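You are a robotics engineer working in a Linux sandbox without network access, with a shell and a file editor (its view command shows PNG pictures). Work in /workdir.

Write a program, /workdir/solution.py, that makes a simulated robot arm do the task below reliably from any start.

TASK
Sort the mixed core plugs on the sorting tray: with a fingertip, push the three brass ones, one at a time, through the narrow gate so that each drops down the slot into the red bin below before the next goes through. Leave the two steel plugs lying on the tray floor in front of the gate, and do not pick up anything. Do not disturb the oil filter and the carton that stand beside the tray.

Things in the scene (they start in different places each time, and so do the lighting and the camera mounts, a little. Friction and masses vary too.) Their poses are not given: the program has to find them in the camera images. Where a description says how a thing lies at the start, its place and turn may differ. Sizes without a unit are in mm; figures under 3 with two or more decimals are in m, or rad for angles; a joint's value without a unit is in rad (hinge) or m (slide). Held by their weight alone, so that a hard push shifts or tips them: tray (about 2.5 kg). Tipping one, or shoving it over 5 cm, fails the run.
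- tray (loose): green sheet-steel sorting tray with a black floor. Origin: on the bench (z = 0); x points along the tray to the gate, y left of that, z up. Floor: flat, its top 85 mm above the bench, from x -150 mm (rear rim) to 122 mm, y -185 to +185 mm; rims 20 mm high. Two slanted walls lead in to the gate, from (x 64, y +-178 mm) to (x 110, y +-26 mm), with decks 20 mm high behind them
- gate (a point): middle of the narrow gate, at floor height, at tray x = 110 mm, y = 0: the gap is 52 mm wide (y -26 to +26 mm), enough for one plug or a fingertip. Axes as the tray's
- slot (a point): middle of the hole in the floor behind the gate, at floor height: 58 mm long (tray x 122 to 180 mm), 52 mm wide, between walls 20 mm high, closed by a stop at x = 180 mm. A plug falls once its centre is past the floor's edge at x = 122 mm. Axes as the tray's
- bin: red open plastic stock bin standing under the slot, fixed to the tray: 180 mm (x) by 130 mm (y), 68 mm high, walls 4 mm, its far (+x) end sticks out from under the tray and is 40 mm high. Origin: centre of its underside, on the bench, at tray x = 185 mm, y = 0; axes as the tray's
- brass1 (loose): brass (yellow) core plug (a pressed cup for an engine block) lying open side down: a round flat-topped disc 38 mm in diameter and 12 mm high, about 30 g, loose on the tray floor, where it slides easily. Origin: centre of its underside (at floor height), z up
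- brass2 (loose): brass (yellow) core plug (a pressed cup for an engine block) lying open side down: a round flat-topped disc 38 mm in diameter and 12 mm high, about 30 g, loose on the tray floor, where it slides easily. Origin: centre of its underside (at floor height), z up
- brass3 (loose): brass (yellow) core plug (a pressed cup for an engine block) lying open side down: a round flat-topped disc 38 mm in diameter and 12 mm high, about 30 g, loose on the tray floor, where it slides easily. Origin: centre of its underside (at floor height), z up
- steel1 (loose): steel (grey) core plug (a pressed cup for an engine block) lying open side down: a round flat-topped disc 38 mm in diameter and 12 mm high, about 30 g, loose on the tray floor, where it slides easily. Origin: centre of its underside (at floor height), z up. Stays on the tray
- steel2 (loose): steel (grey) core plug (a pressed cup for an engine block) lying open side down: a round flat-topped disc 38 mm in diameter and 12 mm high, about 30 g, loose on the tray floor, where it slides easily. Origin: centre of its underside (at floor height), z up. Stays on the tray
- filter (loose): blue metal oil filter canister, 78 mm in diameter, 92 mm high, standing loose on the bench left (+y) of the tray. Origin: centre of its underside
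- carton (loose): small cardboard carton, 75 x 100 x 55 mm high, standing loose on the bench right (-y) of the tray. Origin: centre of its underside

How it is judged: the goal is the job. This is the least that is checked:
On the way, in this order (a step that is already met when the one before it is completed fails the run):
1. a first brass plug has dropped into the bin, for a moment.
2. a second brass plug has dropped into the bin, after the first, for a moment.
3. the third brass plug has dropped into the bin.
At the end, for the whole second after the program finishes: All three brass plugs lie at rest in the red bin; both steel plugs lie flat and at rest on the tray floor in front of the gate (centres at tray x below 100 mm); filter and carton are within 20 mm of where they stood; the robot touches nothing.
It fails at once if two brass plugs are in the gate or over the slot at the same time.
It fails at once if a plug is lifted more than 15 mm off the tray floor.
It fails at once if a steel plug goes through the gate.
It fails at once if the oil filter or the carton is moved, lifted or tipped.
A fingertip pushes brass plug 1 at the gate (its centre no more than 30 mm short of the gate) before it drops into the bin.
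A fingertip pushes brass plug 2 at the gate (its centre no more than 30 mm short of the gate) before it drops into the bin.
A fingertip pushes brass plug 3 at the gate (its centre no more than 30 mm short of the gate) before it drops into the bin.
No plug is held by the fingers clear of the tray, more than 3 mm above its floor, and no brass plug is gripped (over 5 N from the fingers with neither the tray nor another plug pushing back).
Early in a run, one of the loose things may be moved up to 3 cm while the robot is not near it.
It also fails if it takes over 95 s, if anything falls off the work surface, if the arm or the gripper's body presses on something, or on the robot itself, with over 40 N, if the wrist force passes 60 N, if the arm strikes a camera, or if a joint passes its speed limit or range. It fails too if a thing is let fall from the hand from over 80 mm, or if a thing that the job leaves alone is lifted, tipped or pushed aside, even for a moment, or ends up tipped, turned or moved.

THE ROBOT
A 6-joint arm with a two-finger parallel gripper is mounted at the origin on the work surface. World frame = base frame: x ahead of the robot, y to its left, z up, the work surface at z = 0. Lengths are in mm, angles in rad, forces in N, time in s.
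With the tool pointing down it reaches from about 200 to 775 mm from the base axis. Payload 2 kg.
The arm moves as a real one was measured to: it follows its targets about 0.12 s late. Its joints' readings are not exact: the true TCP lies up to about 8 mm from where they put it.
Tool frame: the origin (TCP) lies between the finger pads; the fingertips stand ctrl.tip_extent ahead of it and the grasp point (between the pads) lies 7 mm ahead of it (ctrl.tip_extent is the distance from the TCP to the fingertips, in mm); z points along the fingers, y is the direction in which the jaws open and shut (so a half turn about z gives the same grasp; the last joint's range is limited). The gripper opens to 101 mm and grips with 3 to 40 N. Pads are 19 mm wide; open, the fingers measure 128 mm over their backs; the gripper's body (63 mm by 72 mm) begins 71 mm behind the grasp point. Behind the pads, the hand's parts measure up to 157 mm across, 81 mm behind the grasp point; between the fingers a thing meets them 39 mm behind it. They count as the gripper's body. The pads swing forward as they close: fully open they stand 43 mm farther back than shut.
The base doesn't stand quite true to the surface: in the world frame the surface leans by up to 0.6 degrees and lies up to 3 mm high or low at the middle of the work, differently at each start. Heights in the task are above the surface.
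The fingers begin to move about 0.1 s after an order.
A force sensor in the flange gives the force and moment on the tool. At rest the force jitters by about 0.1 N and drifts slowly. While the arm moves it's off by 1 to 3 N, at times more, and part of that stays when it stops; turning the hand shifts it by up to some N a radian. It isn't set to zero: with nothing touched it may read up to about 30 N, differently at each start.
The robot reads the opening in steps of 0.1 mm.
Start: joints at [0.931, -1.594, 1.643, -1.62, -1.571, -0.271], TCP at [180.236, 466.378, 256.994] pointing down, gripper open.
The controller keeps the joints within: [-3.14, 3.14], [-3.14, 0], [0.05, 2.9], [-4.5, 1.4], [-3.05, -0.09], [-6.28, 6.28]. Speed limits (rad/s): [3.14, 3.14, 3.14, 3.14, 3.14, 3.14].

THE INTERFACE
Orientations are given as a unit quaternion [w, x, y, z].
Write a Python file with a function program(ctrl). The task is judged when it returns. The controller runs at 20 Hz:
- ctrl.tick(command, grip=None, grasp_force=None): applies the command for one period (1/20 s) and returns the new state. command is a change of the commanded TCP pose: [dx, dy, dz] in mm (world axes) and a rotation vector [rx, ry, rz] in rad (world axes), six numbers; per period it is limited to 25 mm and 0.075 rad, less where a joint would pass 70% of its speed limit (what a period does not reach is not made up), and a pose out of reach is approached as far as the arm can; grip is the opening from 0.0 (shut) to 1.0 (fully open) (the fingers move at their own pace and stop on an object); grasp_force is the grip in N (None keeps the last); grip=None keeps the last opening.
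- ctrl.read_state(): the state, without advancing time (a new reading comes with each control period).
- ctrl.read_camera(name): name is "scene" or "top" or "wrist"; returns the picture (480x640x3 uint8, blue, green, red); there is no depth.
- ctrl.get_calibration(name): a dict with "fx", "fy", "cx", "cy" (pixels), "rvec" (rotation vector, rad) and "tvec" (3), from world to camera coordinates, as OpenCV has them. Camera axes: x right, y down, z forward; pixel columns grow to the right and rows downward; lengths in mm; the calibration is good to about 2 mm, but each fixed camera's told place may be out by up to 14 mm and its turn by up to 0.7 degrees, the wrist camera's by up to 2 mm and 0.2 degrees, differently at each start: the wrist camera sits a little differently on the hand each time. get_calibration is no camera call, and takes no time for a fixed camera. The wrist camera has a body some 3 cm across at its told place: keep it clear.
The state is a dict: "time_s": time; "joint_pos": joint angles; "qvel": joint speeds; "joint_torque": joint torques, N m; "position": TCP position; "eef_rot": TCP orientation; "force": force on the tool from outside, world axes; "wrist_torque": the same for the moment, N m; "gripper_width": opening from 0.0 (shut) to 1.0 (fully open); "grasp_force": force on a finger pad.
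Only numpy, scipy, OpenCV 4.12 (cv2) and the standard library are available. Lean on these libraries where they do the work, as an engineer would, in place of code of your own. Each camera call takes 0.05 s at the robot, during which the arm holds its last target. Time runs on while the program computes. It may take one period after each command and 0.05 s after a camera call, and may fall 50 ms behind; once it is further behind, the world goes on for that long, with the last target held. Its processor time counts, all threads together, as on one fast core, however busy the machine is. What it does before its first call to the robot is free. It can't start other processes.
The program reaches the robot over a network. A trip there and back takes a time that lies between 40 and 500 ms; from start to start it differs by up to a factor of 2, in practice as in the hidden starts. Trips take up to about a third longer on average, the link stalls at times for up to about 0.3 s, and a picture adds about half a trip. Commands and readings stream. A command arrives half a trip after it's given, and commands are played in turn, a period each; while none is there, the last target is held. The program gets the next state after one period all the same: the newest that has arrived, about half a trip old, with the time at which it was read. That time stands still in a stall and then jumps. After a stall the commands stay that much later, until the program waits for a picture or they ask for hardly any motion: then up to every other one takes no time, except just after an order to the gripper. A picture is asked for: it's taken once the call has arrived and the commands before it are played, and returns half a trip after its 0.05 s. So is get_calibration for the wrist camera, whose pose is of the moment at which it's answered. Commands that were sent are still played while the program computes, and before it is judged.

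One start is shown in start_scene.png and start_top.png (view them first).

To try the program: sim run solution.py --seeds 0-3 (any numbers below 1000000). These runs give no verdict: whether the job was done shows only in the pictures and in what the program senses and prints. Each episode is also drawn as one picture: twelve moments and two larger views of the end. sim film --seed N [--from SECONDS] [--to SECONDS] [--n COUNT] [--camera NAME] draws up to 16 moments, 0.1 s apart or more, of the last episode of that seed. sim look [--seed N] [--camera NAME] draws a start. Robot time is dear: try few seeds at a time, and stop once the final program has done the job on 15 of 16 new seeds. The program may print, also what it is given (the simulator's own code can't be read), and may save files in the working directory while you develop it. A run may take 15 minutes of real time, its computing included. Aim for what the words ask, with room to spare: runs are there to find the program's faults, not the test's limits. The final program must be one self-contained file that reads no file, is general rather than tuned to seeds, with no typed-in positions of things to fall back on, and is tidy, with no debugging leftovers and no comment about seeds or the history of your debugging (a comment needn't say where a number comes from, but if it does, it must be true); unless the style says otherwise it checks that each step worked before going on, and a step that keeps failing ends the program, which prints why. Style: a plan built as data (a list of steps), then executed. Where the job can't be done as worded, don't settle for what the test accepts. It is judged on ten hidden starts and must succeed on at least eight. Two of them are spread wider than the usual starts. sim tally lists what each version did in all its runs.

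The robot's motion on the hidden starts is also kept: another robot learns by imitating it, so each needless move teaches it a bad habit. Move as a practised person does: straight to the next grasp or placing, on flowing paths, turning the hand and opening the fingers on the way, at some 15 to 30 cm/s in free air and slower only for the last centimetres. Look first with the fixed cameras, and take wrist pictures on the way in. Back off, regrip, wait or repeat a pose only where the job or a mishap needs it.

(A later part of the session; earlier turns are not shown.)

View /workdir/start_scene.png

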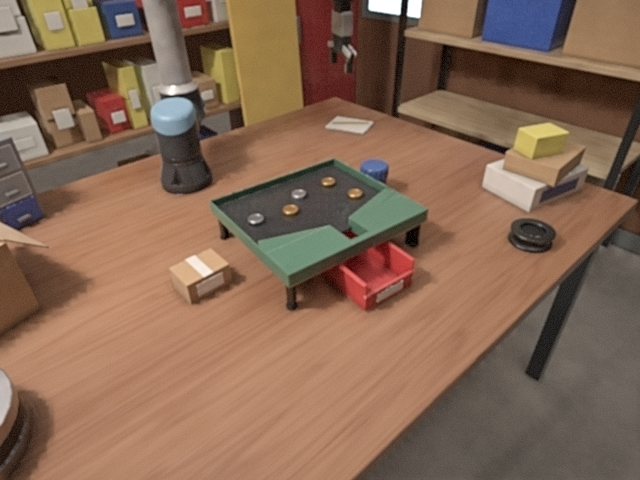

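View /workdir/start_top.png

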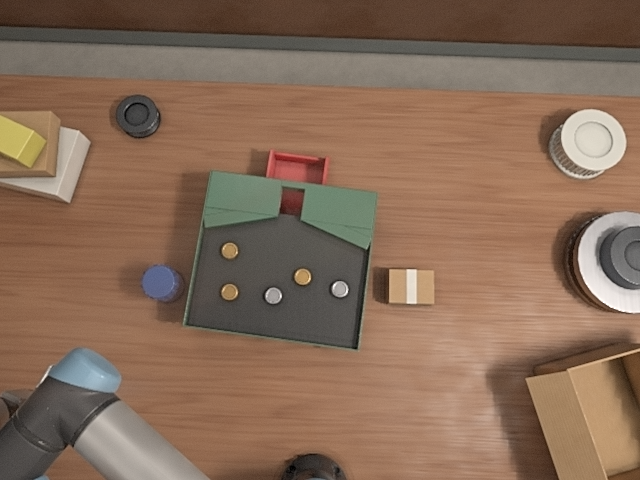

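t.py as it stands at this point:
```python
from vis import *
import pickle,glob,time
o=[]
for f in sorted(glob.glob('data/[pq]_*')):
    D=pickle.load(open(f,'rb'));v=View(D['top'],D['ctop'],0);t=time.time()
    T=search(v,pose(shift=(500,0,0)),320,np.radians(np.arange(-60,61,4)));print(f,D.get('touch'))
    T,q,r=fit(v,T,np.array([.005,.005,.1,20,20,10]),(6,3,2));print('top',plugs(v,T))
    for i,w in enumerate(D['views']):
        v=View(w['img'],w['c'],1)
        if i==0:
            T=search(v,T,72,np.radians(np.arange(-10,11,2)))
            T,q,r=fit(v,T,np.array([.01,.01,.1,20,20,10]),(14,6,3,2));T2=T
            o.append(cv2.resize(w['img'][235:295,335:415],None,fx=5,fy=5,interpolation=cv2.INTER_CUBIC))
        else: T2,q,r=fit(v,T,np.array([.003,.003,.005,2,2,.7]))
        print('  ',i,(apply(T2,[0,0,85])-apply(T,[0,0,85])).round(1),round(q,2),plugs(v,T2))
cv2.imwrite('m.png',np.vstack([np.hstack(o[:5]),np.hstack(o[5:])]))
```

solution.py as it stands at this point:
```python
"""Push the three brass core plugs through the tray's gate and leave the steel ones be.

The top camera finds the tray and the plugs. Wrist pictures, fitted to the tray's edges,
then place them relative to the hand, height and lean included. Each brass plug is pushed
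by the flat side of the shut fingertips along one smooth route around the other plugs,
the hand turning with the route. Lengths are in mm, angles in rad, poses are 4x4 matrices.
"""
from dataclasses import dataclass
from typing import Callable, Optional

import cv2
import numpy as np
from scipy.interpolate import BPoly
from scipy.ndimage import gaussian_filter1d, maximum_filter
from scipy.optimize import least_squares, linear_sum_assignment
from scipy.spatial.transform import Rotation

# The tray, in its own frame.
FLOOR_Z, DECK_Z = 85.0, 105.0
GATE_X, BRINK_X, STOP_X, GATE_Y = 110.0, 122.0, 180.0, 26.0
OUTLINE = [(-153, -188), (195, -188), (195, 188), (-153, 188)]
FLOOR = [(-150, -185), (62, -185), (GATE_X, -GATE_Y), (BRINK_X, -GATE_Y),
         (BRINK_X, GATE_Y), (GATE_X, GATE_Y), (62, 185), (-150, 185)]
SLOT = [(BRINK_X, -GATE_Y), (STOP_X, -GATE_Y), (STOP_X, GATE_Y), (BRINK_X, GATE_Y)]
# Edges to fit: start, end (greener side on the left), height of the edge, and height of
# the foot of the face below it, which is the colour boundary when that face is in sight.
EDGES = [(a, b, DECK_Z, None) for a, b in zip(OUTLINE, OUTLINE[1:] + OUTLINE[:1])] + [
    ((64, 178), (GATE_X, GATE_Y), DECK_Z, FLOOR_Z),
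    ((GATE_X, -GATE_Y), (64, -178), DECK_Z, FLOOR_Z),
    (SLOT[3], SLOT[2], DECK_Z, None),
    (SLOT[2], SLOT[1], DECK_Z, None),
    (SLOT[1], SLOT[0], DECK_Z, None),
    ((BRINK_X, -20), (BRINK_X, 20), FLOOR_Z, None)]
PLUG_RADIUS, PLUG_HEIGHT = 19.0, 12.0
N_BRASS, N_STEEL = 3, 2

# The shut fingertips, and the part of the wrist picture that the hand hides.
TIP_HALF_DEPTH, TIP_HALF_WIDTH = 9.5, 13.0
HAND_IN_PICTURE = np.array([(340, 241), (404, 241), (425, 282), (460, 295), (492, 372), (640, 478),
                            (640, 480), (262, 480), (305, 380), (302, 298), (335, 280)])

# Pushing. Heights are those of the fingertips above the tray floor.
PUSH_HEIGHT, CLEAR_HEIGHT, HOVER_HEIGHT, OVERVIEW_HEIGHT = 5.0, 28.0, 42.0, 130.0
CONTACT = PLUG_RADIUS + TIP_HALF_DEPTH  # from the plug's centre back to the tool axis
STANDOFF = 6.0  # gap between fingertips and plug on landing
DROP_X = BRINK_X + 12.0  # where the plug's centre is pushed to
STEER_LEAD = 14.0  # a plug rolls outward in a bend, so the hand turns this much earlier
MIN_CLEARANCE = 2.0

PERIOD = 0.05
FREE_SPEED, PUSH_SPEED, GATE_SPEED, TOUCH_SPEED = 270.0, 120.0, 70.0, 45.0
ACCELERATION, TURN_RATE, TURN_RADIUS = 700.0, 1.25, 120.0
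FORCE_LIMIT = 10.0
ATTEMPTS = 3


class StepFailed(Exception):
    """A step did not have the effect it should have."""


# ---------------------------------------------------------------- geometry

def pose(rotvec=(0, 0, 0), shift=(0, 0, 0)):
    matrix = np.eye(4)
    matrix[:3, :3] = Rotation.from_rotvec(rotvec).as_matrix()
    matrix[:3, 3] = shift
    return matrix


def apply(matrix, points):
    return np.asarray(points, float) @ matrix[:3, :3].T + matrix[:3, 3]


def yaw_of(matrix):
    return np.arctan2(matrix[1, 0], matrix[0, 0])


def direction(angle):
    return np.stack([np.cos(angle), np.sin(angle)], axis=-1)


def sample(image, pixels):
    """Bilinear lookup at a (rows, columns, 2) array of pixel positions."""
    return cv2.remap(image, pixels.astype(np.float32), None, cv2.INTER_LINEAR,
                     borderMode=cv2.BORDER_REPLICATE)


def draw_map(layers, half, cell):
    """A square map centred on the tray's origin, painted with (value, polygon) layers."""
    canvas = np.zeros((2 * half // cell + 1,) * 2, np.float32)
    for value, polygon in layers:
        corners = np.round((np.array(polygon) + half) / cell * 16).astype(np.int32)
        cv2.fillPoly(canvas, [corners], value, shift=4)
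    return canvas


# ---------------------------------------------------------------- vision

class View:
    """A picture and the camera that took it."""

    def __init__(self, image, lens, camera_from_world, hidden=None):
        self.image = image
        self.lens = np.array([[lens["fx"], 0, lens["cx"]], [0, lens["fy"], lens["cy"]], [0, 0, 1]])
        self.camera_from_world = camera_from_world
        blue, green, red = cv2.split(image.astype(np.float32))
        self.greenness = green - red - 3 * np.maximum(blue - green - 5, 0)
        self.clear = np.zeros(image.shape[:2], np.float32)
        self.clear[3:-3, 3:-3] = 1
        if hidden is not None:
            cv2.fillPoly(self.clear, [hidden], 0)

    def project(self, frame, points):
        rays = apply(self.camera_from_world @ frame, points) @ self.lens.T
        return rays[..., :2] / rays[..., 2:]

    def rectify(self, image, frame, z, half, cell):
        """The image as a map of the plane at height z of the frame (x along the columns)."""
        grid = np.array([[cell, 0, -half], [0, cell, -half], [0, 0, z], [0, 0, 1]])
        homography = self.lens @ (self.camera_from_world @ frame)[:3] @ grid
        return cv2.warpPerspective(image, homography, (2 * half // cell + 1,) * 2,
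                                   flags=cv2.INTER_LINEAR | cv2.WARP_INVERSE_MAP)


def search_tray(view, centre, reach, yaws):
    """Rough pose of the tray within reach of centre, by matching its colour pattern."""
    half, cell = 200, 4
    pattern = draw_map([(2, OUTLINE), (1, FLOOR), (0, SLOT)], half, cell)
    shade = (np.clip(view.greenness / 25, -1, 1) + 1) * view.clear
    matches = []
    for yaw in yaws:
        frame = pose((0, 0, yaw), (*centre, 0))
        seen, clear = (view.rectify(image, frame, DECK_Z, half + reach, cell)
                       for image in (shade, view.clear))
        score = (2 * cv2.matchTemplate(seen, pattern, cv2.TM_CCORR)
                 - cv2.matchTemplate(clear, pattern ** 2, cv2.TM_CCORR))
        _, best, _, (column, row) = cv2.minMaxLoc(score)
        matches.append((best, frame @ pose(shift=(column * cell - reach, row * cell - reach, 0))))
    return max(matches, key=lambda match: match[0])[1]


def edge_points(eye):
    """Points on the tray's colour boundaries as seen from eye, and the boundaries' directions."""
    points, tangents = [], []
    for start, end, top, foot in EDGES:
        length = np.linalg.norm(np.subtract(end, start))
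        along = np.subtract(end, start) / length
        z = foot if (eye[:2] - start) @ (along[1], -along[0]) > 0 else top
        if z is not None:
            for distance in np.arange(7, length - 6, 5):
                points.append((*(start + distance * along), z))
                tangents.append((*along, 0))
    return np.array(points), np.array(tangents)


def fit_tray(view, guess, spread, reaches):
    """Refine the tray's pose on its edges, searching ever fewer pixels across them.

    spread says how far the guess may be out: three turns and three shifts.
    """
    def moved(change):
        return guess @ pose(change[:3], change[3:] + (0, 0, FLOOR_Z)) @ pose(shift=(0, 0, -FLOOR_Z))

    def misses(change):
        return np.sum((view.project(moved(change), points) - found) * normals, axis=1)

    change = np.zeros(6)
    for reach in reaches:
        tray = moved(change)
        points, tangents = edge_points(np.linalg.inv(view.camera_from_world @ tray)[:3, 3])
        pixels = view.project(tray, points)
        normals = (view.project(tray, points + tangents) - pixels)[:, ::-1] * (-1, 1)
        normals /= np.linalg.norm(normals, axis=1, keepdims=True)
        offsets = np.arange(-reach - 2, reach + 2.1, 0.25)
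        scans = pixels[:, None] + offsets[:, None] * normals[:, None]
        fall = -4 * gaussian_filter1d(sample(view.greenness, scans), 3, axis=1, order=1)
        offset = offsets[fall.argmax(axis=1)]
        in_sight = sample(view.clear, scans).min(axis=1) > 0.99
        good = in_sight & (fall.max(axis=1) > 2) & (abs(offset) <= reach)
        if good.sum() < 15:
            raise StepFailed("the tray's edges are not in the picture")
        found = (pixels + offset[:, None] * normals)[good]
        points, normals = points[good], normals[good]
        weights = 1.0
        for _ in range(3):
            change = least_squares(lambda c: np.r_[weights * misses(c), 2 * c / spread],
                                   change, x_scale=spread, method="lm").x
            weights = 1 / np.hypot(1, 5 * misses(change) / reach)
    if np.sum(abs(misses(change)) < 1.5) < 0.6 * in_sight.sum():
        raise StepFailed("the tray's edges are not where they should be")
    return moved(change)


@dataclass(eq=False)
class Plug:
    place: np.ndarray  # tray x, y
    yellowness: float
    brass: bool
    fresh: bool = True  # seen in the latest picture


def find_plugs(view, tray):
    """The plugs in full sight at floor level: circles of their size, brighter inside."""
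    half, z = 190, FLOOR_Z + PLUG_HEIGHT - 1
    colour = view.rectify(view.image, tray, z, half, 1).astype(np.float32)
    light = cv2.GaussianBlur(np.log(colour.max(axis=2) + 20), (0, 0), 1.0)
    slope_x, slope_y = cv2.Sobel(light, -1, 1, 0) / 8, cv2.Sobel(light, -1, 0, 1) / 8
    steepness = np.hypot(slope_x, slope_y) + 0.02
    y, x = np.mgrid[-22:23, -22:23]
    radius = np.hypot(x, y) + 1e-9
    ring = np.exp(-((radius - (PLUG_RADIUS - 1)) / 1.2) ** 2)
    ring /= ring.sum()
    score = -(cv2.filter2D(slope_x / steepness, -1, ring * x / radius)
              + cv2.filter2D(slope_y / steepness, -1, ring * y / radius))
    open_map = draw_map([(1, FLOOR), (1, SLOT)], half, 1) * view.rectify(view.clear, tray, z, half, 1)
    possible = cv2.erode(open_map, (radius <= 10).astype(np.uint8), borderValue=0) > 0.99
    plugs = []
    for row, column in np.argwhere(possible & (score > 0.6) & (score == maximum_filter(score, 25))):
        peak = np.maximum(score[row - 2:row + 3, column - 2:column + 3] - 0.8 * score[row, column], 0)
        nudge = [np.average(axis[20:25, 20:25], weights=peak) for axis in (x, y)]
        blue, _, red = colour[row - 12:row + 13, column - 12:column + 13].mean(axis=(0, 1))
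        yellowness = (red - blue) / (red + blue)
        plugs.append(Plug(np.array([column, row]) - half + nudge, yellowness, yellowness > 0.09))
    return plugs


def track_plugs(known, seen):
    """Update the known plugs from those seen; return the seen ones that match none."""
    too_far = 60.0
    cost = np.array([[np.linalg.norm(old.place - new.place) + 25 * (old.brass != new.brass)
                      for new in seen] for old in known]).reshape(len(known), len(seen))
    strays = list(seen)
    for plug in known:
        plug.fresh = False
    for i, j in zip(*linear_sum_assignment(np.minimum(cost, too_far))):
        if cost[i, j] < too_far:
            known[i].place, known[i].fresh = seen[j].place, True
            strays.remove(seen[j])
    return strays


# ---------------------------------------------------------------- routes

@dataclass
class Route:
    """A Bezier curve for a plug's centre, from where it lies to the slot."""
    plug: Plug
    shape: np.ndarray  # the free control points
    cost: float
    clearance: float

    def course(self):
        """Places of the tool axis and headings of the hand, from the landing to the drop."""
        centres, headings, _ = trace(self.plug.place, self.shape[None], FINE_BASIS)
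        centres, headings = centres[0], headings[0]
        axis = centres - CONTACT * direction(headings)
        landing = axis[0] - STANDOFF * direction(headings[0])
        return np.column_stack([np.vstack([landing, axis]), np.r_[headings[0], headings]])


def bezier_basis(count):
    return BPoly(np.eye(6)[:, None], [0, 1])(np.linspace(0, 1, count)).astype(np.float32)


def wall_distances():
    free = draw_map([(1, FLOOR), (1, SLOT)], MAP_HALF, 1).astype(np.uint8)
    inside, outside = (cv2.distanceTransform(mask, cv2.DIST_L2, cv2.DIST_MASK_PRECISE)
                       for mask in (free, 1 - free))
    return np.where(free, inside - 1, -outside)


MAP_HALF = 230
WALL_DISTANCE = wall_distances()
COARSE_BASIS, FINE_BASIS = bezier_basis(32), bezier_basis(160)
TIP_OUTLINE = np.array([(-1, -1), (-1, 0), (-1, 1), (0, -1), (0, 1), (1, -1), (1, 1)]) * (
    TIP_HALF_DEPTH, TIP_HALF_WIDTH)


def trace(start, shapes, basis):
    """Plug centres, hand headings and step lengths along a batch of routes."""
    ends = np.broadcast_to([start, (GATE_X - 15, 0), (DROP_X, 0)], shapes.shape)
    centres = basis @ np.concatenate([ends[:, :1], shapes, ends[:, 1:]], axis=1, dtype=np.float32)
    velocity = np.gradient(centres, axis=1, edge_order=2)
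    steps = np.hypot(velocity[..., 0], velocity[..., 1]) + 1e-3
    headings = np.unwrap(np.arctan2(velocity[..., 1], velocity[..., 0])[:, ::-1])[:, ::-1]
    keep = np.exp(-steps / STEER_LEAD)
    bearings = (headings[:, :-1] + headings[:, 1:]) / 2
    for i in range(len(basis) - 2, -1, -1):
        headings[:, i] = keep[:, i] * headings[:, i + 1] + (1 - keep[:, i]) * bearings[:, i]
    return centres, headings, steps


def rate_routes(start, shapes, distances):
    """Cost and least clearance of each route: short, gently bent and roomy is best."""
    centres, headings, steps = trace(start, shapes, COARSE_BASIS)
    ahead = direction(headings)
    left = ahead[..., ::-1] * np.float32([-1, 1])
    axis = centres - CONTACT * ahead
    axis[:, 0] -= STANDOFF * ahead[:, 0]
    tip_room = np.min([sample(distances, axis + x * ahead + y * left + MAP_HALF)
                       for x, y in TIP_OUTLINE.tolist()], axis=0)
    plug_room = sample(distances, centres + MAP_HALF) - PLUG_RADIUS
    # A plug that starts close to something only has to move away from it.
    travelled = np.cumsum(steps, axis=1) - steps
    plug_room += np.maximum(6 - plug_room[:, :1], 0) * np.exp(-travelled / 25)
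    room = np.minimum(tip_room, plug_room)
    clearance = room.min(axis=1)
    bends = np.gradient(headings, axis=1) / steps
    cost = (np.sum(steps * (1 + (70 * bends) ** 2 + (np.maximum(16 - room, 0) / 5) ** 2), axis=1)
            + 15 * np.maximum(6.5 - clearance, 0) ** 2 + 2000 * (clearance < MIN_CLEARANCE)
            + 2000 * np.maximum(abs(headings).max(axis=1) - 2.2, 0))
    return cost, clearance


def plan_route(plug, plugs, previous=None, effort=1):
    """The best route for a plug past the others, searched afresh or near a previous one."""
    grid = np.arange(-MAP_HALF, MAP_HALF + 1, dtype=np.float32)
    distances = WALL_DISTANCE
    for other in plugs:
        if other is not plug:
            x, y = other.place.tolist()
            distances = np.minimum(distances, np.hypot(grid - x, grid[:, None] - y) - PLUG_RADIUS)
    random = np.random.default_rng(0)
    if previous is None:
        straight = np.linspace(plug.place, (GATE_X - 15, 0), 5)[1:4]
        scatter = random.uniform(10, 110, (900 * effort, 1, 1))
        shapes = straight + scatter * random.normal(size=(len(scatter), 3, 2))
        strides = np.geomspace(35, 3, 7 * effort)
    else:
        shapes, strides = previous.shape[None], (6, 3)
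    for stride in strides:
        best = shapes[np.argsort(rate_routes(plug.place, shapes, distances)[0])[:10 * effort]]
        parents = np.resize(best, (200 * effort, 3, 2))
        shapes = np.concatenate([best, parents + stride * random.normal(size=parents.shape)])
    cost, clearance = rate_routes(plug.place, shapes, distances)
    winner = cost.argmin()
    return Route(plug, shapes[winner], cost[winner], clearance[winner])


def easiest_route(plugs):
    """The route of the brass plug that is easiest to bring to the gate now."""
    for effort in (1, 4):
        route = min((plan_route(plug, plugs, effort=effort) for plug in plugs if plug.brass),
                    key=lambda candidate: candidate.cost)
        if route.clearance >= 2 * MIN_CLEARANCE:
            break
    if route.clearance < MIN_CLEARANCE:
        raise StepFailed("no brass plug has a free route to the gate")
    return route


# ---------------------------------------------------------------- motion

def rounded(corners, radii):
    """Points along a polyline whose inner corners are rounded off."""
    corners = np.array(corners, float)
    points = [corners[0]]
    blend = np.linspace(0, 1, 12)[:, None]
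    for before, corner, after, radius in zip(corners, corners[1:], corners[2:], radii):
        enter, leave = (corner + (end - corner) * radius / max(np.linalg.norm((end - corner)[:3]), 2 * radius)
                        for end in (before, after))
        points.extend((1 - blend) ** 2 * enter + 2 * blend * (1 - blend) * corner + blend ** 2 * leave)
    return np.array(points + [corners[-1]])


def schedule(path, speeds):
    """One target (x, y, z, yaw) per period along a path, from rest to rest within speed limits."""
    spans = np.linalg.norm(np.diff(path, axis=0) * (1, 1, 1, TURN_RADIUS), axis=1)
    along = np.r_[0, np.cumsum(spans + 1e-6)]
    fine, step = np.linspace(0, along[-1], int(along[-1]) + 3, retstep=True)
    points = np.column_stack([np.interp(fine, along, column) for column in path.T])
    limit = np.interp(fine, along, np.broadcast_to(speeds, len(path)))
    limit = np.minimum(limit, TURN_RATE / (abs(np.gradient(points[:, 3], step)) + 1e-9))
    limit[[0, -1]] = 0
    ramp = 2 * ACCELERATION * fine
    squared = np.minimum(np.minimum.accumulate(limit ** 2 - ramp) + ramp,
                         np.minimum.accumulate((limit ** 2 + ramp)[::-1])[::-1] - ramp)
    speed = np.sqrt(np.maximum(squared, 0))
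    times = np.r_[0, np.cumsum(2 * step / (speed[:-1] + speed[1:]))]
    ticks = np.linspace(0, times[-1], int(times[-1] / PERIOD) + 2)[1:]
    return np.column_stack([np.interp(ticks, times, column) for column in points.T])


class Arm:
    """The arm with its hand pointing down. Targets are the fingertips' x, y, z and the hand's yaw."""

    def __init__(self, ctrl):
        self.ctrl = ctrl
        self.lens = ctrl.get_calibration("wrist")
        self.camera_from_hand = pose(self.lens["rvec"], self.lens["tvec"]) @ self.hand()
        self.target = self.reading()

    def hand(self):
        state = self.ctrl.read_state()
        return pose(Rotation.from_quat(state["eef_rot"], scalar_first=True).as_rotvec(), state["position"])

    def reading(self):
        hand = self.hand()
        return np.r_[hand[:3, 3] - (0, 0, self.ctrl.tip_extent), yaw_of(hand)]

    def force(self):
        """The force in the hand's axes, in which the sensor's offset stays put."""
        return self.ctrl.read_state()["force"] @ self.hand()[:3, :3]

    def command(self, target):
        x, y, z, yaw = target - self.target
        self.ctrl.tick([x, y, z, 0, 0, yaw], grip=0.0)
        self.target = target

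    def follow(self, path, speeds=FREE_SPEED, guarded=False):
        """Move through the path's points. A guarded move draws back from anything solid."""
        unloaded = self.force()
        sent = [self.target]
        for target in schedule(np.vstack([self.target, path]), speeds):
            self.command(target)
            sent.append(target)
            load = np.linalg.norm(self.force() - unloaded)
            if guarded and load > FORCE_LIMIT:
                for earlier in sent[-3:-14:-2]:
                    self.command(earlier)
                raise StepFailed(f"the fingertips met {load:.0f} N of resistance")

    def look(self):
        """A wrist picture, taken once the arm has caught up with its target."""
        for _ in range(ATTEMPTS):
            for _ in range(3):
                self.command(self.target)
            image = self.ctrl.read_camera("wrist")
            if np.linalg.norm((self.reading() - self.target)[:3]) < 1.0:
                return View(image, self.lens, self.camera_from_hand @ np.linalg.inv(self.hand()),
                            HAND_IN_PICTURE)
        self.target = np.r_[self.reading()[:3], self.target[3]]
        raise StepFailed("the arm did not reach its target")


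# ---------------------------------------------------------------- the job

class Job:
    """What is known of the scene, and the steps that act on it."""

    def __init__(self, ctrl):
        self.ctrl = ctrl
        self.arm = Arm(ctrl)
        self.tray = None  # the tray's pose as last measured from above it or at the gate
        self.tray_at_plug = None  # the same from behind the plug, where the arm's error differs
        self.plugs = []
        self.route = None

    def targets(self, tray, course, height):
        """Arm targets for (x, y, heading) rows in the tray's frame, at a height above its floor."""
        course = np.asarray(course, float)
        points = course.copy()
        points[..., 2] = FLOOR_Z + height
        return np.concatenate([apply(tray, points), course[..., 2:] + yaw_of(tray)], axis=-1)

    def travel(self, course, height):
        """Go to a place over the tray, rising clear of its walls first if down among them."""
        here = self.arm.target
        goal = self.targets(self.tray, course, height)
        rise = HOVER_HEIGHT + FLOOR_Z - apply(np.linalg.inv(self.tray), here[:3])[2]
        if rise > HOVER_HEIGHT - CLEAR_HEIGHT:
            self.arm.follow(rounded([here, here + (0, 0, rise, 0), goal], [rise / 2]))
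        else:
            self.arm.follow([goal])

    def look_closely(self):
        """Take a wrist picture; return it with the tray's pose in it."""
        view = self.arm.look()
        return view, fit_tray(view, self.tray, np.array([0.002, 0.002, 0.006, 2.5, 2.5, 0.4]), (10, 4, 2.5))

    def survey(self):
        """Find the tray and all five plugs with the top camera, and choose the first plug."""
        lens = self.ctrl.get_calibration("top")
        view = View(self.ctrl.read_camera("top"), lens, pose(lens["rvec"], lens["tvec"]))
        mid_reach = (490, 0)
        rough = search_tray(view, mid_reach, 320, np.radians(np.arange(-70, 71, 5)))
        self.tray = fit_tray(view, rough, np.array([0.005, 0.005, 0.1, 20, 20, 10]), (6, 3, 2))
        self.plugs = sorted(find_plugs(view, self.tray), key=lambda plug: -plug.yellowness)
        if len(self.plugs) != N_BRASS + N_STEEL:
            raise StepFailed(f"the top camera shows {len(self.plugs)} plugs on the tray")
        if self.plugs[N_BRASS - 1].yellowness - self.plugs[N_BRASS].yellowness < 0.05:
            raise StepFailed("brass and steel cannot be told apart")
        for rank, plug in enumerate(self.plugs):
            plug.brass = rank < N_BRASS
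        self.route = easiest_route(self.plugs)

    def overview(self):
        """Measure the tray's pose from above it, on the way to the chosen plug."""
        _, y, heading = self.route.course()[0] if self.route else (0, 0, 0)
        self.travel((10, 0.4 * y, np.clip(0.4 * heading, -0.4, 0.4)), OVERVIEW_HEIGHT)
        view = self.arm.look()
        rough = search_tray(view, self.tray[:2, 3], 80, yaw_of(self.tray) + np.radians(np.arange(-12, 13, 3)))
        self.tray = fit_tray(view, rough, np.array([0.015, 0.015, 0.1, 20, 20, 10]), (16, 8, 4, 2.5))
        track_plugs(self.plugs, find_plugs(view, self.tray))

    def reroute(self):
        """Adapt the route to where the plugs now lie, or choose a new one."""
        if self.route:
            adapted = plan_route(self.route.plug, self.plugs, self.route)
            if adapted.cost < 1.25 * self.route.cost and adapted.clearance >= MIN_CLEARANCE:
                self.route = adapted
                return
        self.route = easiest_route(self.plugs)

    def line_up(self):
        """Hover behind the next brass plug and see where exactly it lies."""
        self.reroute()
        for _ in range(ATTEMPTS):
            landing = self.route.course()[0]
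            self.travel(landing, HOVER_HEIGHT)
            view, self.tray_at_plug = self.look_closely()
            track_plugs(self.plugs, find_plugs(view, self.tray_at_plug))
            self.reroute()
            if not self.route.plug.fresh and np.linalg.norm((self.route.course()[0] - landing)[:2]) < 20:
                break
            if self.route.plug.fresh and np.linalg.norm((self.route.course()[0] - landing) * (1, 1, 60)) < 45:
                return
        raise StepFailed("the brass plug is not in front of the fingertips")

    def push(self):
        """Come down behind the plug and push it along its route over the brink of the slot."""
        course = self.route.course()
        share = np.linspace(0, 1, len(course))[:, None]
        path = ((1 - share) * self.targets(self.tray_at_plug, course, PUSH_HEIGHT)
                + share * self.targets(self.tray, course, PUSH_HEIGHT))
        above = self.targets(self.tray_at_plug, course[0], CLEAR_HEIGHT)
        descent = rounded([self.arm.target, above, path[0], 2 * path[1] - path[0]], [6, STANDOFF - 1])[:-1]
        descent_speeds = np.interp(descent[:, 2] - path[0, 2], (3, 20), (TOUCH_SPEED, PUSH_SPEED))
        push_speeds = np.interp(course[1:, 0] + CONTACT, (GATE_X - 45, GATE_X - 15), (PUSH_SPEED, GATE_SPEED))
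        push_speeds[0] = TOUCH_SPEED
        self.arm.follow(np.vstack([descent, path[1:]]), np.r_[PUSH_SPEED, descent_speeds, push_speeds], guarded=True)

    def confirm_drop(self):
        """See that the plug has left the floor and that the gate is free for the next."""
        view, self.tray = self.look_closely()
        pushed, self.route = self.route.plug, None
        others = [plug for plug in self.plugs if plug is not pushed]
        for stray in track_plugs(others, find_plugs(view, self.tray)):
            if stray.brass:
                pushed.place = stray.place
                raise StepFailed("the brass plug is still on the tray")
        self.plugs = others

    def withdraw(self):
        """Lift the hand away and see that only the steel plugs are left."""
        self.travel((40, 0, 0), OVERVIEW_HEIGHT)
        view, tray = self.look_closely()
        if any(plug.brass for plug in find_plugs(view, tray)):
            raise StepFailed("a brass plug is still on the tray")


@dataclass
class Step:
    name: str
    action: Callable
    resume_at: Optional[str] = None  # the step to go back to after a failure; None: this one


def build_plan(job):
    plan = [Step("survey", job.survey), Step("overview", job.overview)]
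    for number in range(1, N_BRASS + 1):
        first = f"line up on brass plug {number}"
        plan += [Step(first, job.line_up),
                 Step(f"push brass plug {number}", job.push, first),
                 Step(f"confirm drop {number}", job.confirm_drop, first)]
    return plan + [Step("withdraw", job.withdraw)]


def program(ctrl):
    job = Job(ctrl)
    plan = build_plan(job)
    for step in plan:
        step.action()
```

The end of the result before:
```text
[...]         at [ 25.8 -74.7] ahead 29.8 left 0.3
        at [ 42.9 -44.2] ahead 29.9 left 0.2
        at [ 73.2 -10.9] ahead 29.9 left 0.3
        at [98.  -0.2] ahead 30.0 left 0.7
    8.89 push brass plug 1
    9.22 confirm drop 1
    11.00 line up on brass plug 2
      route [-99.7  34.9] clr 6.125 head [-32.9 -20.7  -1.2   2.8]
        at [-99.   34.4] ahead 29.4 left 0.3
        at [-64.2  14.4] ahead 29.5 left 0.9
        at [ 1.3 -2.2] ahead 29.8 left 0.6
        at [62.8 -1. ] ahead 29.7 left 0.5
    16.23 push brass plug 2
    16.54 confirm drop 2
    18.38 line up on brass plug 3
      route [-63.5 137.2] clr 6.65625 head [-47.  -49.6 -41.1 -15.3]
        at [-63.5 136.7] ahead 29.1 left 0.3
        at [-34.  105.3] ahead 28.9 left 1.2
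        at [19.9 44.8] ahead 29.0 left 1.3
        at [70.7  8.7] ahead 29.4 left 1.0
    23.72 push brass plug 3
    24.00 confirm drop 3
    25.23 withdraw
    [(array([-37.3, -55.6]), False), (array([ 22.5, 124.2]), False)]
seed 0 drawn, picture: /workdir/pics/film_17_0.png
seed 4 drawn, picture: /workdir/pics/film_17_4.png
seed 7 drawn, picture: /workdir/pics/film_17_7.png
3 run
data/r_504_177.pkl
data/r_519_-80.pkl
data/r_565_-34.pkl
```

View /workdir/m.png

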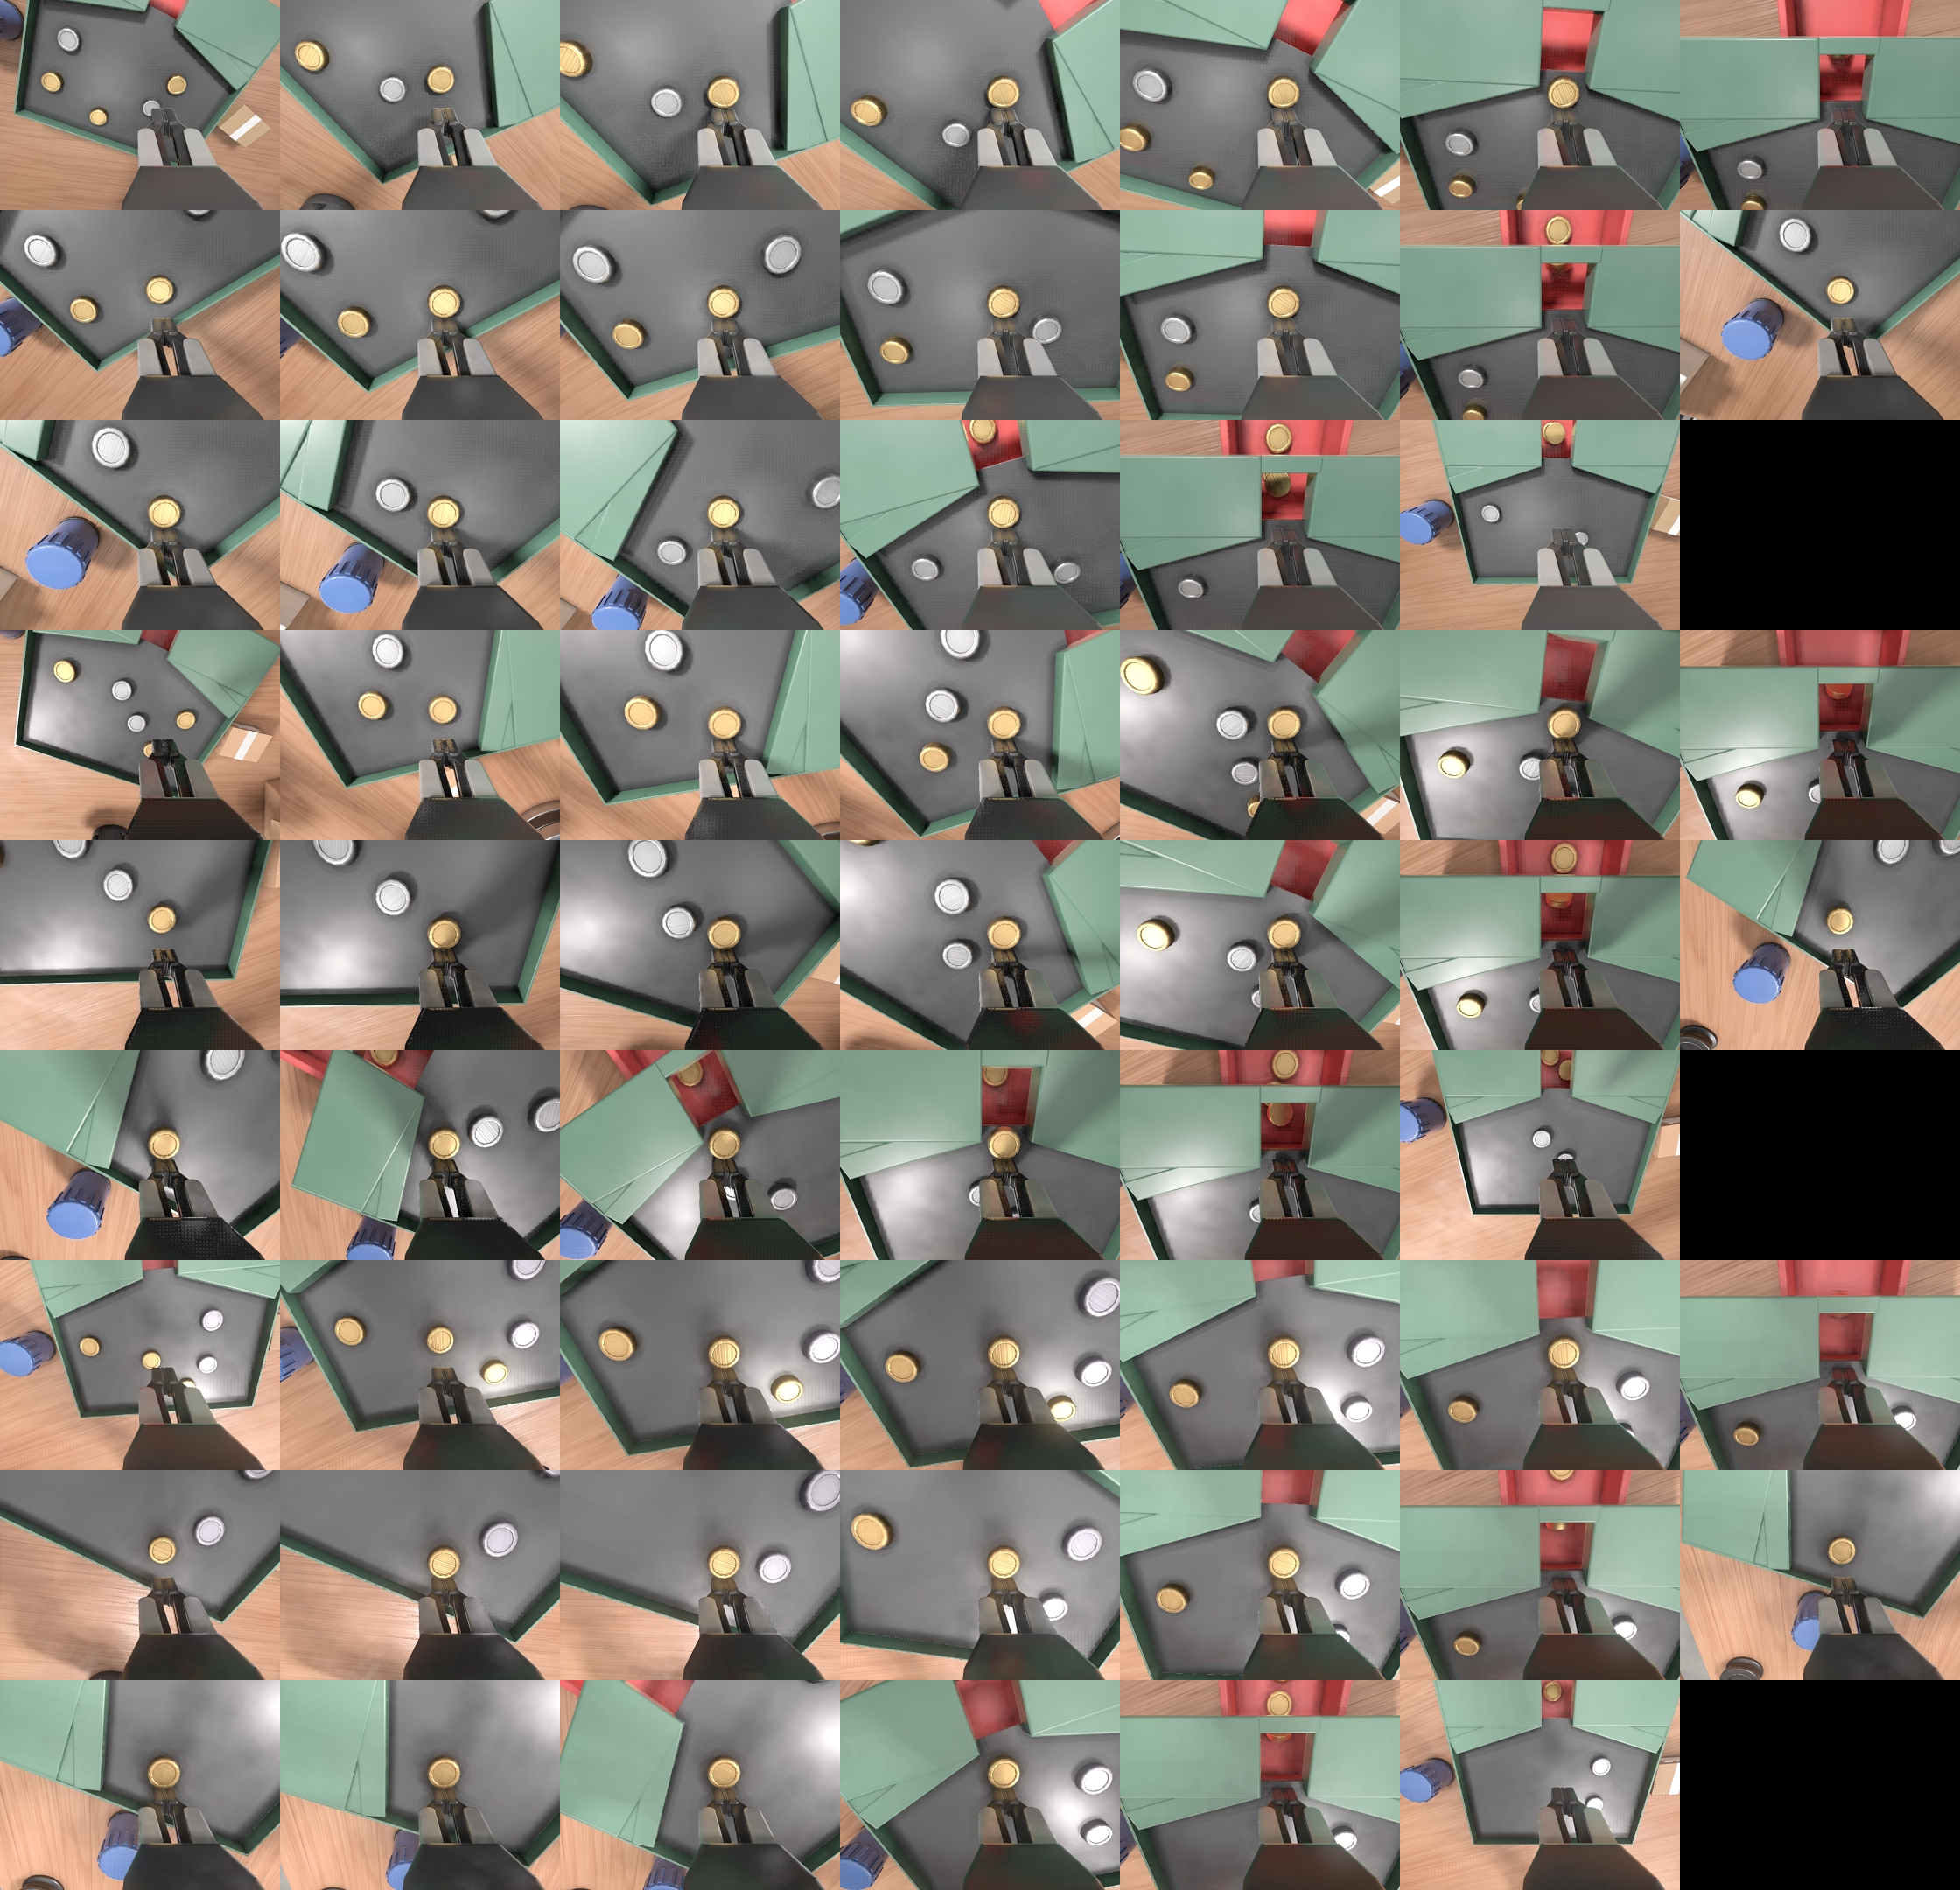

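```bash
cd /workdir; cat > ed.py <<'E'
s=open('solution.py').read()
def rep(a,b):
    global s
    assert s.count(a)==1,a
    s=s.replace(a,b)
def between(a,b,new):
    global s
    i=s.index(a);j=s.index(b,i) if b else len(s)
    s=s[:i]+new+s[j:]
rep("PUSH_HEIGHT, CLEAR_HEIGHT, HOVER_HEIGHT, OVERVIEW_HEIGHT = 5.0, 28.0, 42.0, 130.0","PUSH_HEIGHT, CLEAR_HEIGHT, HOVER_HEIGHT, OVERVIEW_HEIGHT = 5.0, 25.0, 42.0, 130.0")
rep("270.0, 120.0, 70.0, 45.0","280.0, 150.0, 70.0, 50.0")
rep("ACCELERATION, TURN_RATE, TURN_RADIUS = 700.0, 1.25, 120.0","ACCELERATION, TURN_RATE = 750.0, 1.3\nTURN_RADIUS = 120.0  # a turn of the hand counts as a move along an arc of this radius")
rep("def fit_tray(view, guess, spread, reaches):","def fit_tray(view, guess, spread, reaches, agreement=0.6):")
rep("""three turns and three shifts.
""","""three turns and three shifts. agreement is the
    share of the edges in sight that must end up fitting.
""")
rep("< 0.6 * in_sight.sum()","< agreement * in_sight.sum()")
between("@dataclass(eq=False)","# ---------------------------------------------------------------- routes",'''@dataclass(eq=False)
class Plug:
    place: np.ndarray  # tray x, y
    brass: bool
    fresh: bool = True  # seen in the latest picture


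def circle_score(channel):
    """For each cell of a 1 mm map, how well the channel rises inward all round a plug's outline."""
    y, x = np.mgrid[-22:23, -22:23]
    radius = np.hypot(x, y) + 1e-9
    ring = np.exp(-((radius - (PLUG_RADIUS - 1)) / 1.2) ** 2)
    ring /= ring.sum()
    smooth = cv2.GaussianBlur(channel, (0, 0), 1.0)
    slope_x, slope_y = cv2.Sobel(smooth, -1, 1, 0) / 8, cv2.Sobel(smooth, -1, 0, 1) / 8
    steepness = np.hypot(slope_x, slope_y) + 0.02
    return -(cv2.filter2D(slope_x / steepness, -1, ring * x / radius)
             + cv2.filter2D(slope_y / steepness, -1, ring * y / radius))


def find_plugs(view, tray):
    """The plugs in sight on the tray floor: discs brighter or yellower than their surroundings."""
    half, z = 190, FLOOR_Z + PLUG_HEIGHT - 1
    colour = np.log(view.rectify(view.image, tray, z, half, 1).astype(np.float32) + 20)
    yellowness = colour[..., 2] - colour[..., 0]
    score = np.maximum(circle_score(colour.max(axis=2)), 0.85 * circle_score(yellowness))
    clear = view.rectify(view.clear, tray, z, half, 1)
    floor = draw_map([(1, FLOOR)], half, 1) * clear > 0.99
    core = cv2.getStructuringElement(cv2.MORPH_ELLIPSE, (21, 21))
    possible = floor & (cv2.erode(draw_map([(1, FLOOR), (1, SLOT)], half, 1) * clear, core) > 0.99)
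    grey = np.median(yellowness[floor])
    plugs = []
    for row, column in np.argwhere(possible & (score > 0.6) & (score == maximum_filter(score, 25))):
        peak = np.maximum(score[row - 2:row + 3, column - 2:column + 3] - 0.8 * score[row, column], 0)
        place = np.array([column, row]) - half - 2 + center_of_mass(peak.T)
        tint = np.percentile(cv2.getRectSubPix(yellowness, (29, 29), (int(column), int(row))), 80) - grey
        plugs.append(Plug(place, tint > BRASS_TINT))
    return plugs


def track_plugs(known, seen):
    """Update the known plugs from those seen, adding new ones of a kind that is not complete."""
    too_far = 60.0
    cost = np.array([[np.linalg.norm(old.place - new.place) + 25 * (old.brass != new.brass)
                      for new in seen] for old in known]).reshape(len(known), len(seen))
    unmatched = list(seen)
    for plug in known:
        plug.fresh = False
    for i, j in zip(*linear_sum_assignment(np.minimum(cost, too_far))):
        if cost[i, j] < too_far:
            known[i].place, known[i].fresh = seen[j].place, True
            unmatched.remove(seen[j])
    for new in unmatched:
        kin = [plug for plug in known if plug.brass == new.brass]
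        missing = [plug for plug in kin if not plug.fresh]
        if len(kin) < (N_BRASS if new.brass else N_STEEL):
            known.append(new)
        elif missing:
            nearest = min(missing, key=lambda plug: np.linalg.norm(plug.place - new.place))
            nearest.place, nearest.fresh = new.place, True


''')
rep("import gaussian_filter1d, maximum_filter","import center_of_mass, gaussian_filter1d, maximum_filter")
rep("N_BRASS, N_STEEL = 3, 2\n","N_BRASS, N_STEEL = 3, 2\nBRASS_TINT = 0.2  # brass has a log(red / blue) this much above the floor's, steel has not\n")
rep("""    ends = np.broadcast_to([start, (GATE_X - 15, 0), (DROP_X, 0)], shapes.shape)
""","""    ends = np.broadcast_to([start, run_in(start), (DROP_X, 0)], shapes.shape)
""")
rep("np.linspace(plug.place, (GATE_X - 15, 0), 5)[1:4]","np.linspace(plug.place, run_in(plug.place), 5)[1:4]")
rep("scatter = random.uniform(10, 110, (900 * effort, 1, 1))","scatter = np.linspace(0, 110, 900 * effort)[:, None, None]")
rep("def trace(",'''def run_in(start):
    """The last control point but one, which lines a route up with the gate."""
    return max(GATE_X - 15, (start[0] + 2 * DROP_X) / 3), 0


def trace(''')
rep("max(GATE_X - 15, (start[0] + 2 * DROP_X) / 3), 0","max(GATE_X - 15, (start[0] + DROP_X) / 2), 0")
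rep("""    for effort in (1, 4):
""","""    if not any(plug.brass for plug in plugs):
        raise StepFailed("no brass plug is seen on the tray")
    for effort in (1, 4):
""")
between("def rounded(","def schedule",'''def bend(start, corner, end):
    """Points of a curve that leaves start towards corner and reaches end from it."""
    return BPoly(np.array([start, corner, end])[:, None], [0, 1])(np.linspace(0, 1, 16))


''')
rep("sent[-3:-14:-2]","sent[-2:-14:-1]")
rep("self.target = np.r_[self.reading()[:3], self.target[3]]","self.target = self.reading()")
between("    def travel(",None,'''    def travel(self, course, height):
        """Go to a place over the tray, in an arc that first rises clear of walls and plugs."""
        here = self.arm.target
        goal = self.targets(self.tray, course, height)
        rise = FLOOR_Z + HOVER_HEIGHT - apply(np.linalg.inv(self.tray), here[:3])[2]
        if rise > 10:
            corner = here + (0, 0, rise, 0)
            self.arm.follow(np.vstack([bend(here, corner, (corner + goal) / 2), goal]))
        else:
            self.arm.follow([goal])

    def look_closely(self):
        """Take a wrist picture, update the plugs from it, and return the tray's pose in it."""
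        view = self.arm.look()
        spread = np.array([0.002, 0.002, 0.006, 2.5, 2.5, 0.4])
        tray = fit_tray(view, self.tray, spread, (10, 4, 2.5), agreement=0.75)
        if np.linalg.norm((tray - self.tray)[:3, 3]) > 7:
            raise StepFailed("the tray has moved")
        track_plugs(self.plugs, find_plugs(view, tray))
        return tray

    def reroute(self):
        """Adapt the route to where the plugs now lie, or choose a new plug and route."""
        if self.route:
            adapted = plan_route(self.route.plug, self.plugs, self.route)
            if adapted.cost < 1.25 * self.route.cost and adapted.clearance >= MIN_CLEARANCE:
                self.route = adapted
                return
        self.route = easiest_route(self.plugs)

    def survey(self):
        """Find the tray and the plugs with the top camera, and choose the first plug."""
        lens = self.ctrl.get_calibration("top")
        view = View(self.ctrl.read_camera("top"), lens, pose(lens["rvec"], lens["tvec"]))
        rough = search_tray(view, (MID_REACH, 0), 340, np.radians(np.arange(-70, 71, 5)))
        self.tray = fit_tray(view, rough, np.array([0.005, 0.005, 0.1, 20, 20, 10]), (8, 4, 2))
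        track_plugs(self.plugs, find_plugs(view, self.tray))
        self.reroute()

    def overview(self):
        """Measure the tray's pose from above it, on the way to the chosen plug."""
        _, y, heading = self.route.course()[0] if self.route else (0, 0, 0)
        self.travel((10, 0.4 * y, np.clip(0.4 * heading, -0.4, 0.4)), OVERVIEW_HEIGHT)
        view = self.arm.look()
        yaws = yaw_of(self.tray) + np.radians(np.arange(-12, 13, 3))
        rough = search_tray(view, self.tray[:2, 3], 80, yaws)
        self.tray = fit_tray(view, rough, np.array([0.015, 0.015, 0.1, 20, 20, 10]), (16, 8, 4, 2.5))
        track_plugs(self.plugs, find_plugs(view, self.tray))
        if sum(not plug.brass for plug in self.plugs) < N_STEEL:
            raise StepFailed("a steel plug has not been found")

    def line_up(self):
        """Hover behind the next brass plug and see where exactly it lies."""
        self.reroute()
        for _ in range(ATTEMPTS):
            hover = self.route.course()[0]
            self.travel(hover, HOVER_HEIGHT)
            self.tray_at_plug = self.look_closely()
            self.reroute()
            if np.linalg.norm((self.route.course()[0] - hover) * (1, 1, 60)) < 45:
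                if self.route.plug.fresh:
                    return
                break
        raise StepFailed("the brass plug is not in front of the fingertips")

    def push(self):
        """Come down behind the plug and push it along its route over the brink of the slot."""
        course = self.route.course()
        share = np.linspace(0, 1, len(course))[:, None]
        path = ((1 - share) * self.targets(self.tray_at_plug, course, PUSH_HEIGHT)
                + share * self.targets(self.tray, course, PUSH_HEIGHT))
        high, clear, low = (self.targets(self.tray_at_plug, course[0], height)
                            for height in (HOVER_HEIGHT - 5, CLEAR_HEIGHT, PUSH_HEIGHT + STANDOFF))
        descent = np.vstack([bend(self.arm.target, high, clear), bend(low, path[0], path[1])])
        descent_speeds = np.interp(descent[:, 2], (low[2] - 2, clear[2]), (TOUCH_SPEED, PUSH_SPEED))
        gate_gaps = np.hypot(GATE_X - CONTACT - course[2:, 0], course[2:, 1]) * (course[2:, 0] < GATE_X - CONTACT)
        push_speeds = np.interp(gate_gaps, (15, 45), (GATE_SPEED, PUSH_SPEED))
        self.arm.follow(np.vstack([descent, path[2:]]), np.r_[PUSH_SPEED, descent_speeds, push_speeds],
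                        guarded=True)

    def confirm_drop(self):
        """See that the plug has left the floor, so that the gate is free for the next."""
        self.plugs.remove(self.route.plug)
        self.route = None
        count = len(self.plugs)
        self.tray = self.look_closely()
        if len(self.plugs) > count:
            raise StepFailed("the brass plug is still on the tray")

    def withdraw(self):
        """Lift the hand away and see that only the steel plugs are left."""
        self.travel((50, 0, 0), OVERVIEW_HEIGHT)
        self.look_closely()
        if any(plug.brass for plug in self.plugs):
            raise StepFailed("a brass plug is still on the tray")


@dataclass
class Step:
    name: str
    action: Callable
    redo: int = 0  # how many of the steps before it are repeated if it fails
    recovery: Optional[Callable] = None  # what is done before trying again


def build_plan(job):
    plan = [Step("survey", job.survey), Step("overview", job.overview)]
    for number in range(1, N_BRASS + 1):
        plan += [Step(f"line up on brass plug {number}", job.line_up, 0, job.overview),
                 Step(f"push brass plug {number}", job.push, 1, job.overview),
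                 Step(f"confirm drop {number}", job.confirm_drop, 2, job.overview)]
    return plan + [Step("withdraw", job.withdraw, 3, job.overview)]


def execute(plan):
    """Run the steps in turn; return whether all of them worked."""
    failures = Counter()
    index, recovery = 0, None
    while index < len(plan):
        step = plan[index]
        try:
            if recovery:
                recovery()
            step.action()
            index, recovery = index + 1, None
        except StepFailed as reason:
            print(f"{step.name} failed: {reason}")
            failures[step.name] += 1
            if failures[step.name] == ATTEMPTS:
                print(f"giving up: {step.name} failed {ATTEMPTS} times")
                return False
            index, recovery = index - step.redo, step.recovery
    return True


def program(ctrl):
    if execute(build_plan(Job(ctrl))):
        print("done: the brass plugs went down the slot, the steel ones are on the tray")
''')
rep("from dataclasses","from collections import Counter\nfrom dataclasses")
rep("PERIOD = 0.05\n","PERIOD = 0.05\nMID_REACH = 490.0  # middle of the arm's reach, around which the tray is searched for\n")
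open('solution.py','w').write(s)
E
python3 ed.py; mkdir -p tops; for s in $(seq 100 139); do f=$(sim look --seed $s --camera top | sed 's/picture: //'); mv $f tops/$s.png; done
cat > t.py <<'E'
import solution as S,numpy as np,cv2,pickle,glob
src=open('solution.py').read().replace("plugs.append(Plug(place, tint > BRASS_TINT))","plugs.append(Plug(place, tint > BRASS_TINT));REC.append((score[row,column],tint))").replace("(score > 0.6)","(score > 0.45)").replace("    if np.sum(abs(misses","    Q.append(np.sum(abs(misses(change)) < 1.5)/in_sight.sum())\n    if np.sum(abs(misses")
S.REC=[];S.Q=[];exec(src,S.__dict__)
np.set_printoptions(precision=2,suppress=True,linewidth=200)
c=pickle.load(open(glob.glob('data/p_*')[0],'rb'))['ctop'];PP=[]
for f in sorted(glob.glob('tops/*')):
    v=S.View(cv2.imread(f),c,S.pose(c['rvec'],c['tvec']))
    T=S.fit_tray(v,S.search_tray(v,(490,0),340,np.radians(np.arange(-70,71,5))),np.array([.02,.02,.1,20,20,40]),(8,4,2),0)
    P=S.find_plugs(v,T);PP+=[p.place for p in P]
    print(f,T[:2,3].round(),round(np.degrees(S.yaw_of(T))),round(S.Q[-1],2),len(P),sum(p.brass for p in P),round(min(np.linalg.norm(a.place-b.place) for a in P for b in P if a is not b)))
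print(np.min(PP,0),np.max(PP,0))
def st():
    R=np.array(S.REC);print('score',np.sort(R[:,0])[:14]);R=R[R[:,0]>.6];t=np.sort(R[:,1]);print(t[t<.2][-4:],t[t>.2][:4],'Q',np.sort(S.Q)[:8]);S.REC.clear();S.Q.clear()
st()
for f in glob.glob('data/r_*'):
    L=pickle.load(open(f,'rb'));_,x,y=f[:-4].split('_')
    for i,(im,K,E,t) in enumerate(L):
        v=S.View(im,dict(fx=K[0,0],fy=K[1,1],cx=K[0,2],cy=K[1,2]),E,S.HAND_IN_PICTURE)
        if i==0:T=T2=S.fit_tray(v,S.search_tray(v,(int(x),int(y)),80,np.radians(np.arange(-30,31,3))),np.array([0.015, 0.015, 0.1, 20, 20, 10]), (16, 8, 4, 2.5))
        else:T2=S.fit_tray(v,T,np.array([0.002, 0.002, 0.006, 2.5, 2.5, 0.4]),(10,4,2.5),0)
        S.find_plugs(v,T2)
    st()
E
python3 t.py
```

```text
tops/100.png [510.  49.] -18 1.0 5 3 70
tops/101.png [ 473. -135.] 5 1.0 5 3 67
tops/102.png [482. 110.] -6 1.0 5 3 81
tops/103.png [ 467. -157.] 19 1.0 5 3 63
tops/104.png [528.  16.] -16 1.0 5 3 68
tops/105.png [463. 129.] 0 0.99 6 3 40
tops/106.png [474.  -7.] -3 1.0 6 3 39
tops/107.png [546.   7.] 13 1.0 5 3 70
tops/108.png [471.  60.] -8 1.0 5 3 71
tops/109.png [426. 173.] 0 1.0 5 3 65
tops/110.png [497.  93.] 1 0.99 5 3 70
tops/111.png [449. -13.] 9 1.0 6 3 51
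tops/112.png [542. 141.] -24 1.0 5 3 69
tops/113.png [ 454. -172.] 3 1.0 5 3 70
tops/114.png [ 509. -142.] 9 0.99 5 3 76
tops/115.png [525. -80.] 17 0.98 5 3 77
tops/116.png [513. -22.] 23 1.0 5 3 76
tops/117.png [ 488. -115.] -4 1.0 5 3 78
tops/118.png [563. -14.] -10 1.0 5 3 70
tops/119.png [460. -54.] -15 1.0 5 3 61
tops/120.png [476. -43.] 9 1.0 5 3 80
tops/121.png [476.  36.] 7 0.97 5 3 78
tops/122.png [506. -83.] -11 0.97 5 3 83
tops/123.png [ 445. -199.] -11 0.99 5 3 73
tops/124.png [465.  92.] 13 1.0 5 3 66
tops/125.png [527. -96.] -12 1.0 5 3 94
tops/126.png [493.  28.] 24 1.0 5 3 70
tops/127.png [514. -27.] 23 0.99 5 3 76
tops/128.png [512.  60.] -3 1.0 5 3 71
tops/129.png [466. -52.] 21 1.0 5 3 69
tops/130.png [ 498. -140.] -4 1.0 5 3 69
tops/131.png [493. -44.] -22 1.0 5 3 71
tops/132.png [491.  -1.] 21 0.99 5 3 67
tops/133.png [466. -53.] -2 1.0 5 3 80
tops/134.png [484. -95.] 14 1.0 5 3 65
tops/135.png [ 451. -131.] 25 1.0 5 3 66
tops/136.png [533.  -1.] -4 1.0 5 3 74
tops/137.png [540. -30.] 8 0.99 5 3 80
tops/138.png [450. 166.] 23 0.93 5 3 66
tops/139.png [461. -23.] -20 0.99 5 3 67
[-125.45 -160.98] [ 58.38 163.02]
score [0.45 0.46 0.48 0.87 0.87 0.88 0.88 0.88 0.88 0.88 0.88 0.88 0.88 0.88]
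[0.01 0.01 0.01 0.01] [0.47 0.47 0.47 0.48] Q [0.93 0.97 0.97 0.98 0.99 0.99 0.99 0.99]
score [0.46 0.46 0.47 0.48 0.48 0.49 0.49 0.53 0.55 0.57 0.6  0.67 0.68 0.71]
[-0.   -0.   -0.    0.01] [0.2  0.21 0.27 0.34] Q [0.83 0.88 0.89 0.94 0.95 0.97 0.98 0.99]
score [0.45 0.56 0.7  0.7  0.79 0.8  0.8  0.81 0.81 0.82 0.82 0.82 0.82 0.83]
[0.03 0.04 0.04 0.04] [0.42 0.42 0.42 0.43] Q [0.61 0.71 0.82 0.82 0.89 0.89 0.9  0.9 ]
score [0.46 0.47 0.5  0.51 0.52 0.54 0.54 0.63 0.65 0.65 0.72 0.73 0.73 0.74]
[-0.01 -0.01 -0.01  0.17] [0.42 0.45 0.46 0.47] Q [0.89 0.9  0.91 0.91 0.92 0.92 0.93 0.93]
```

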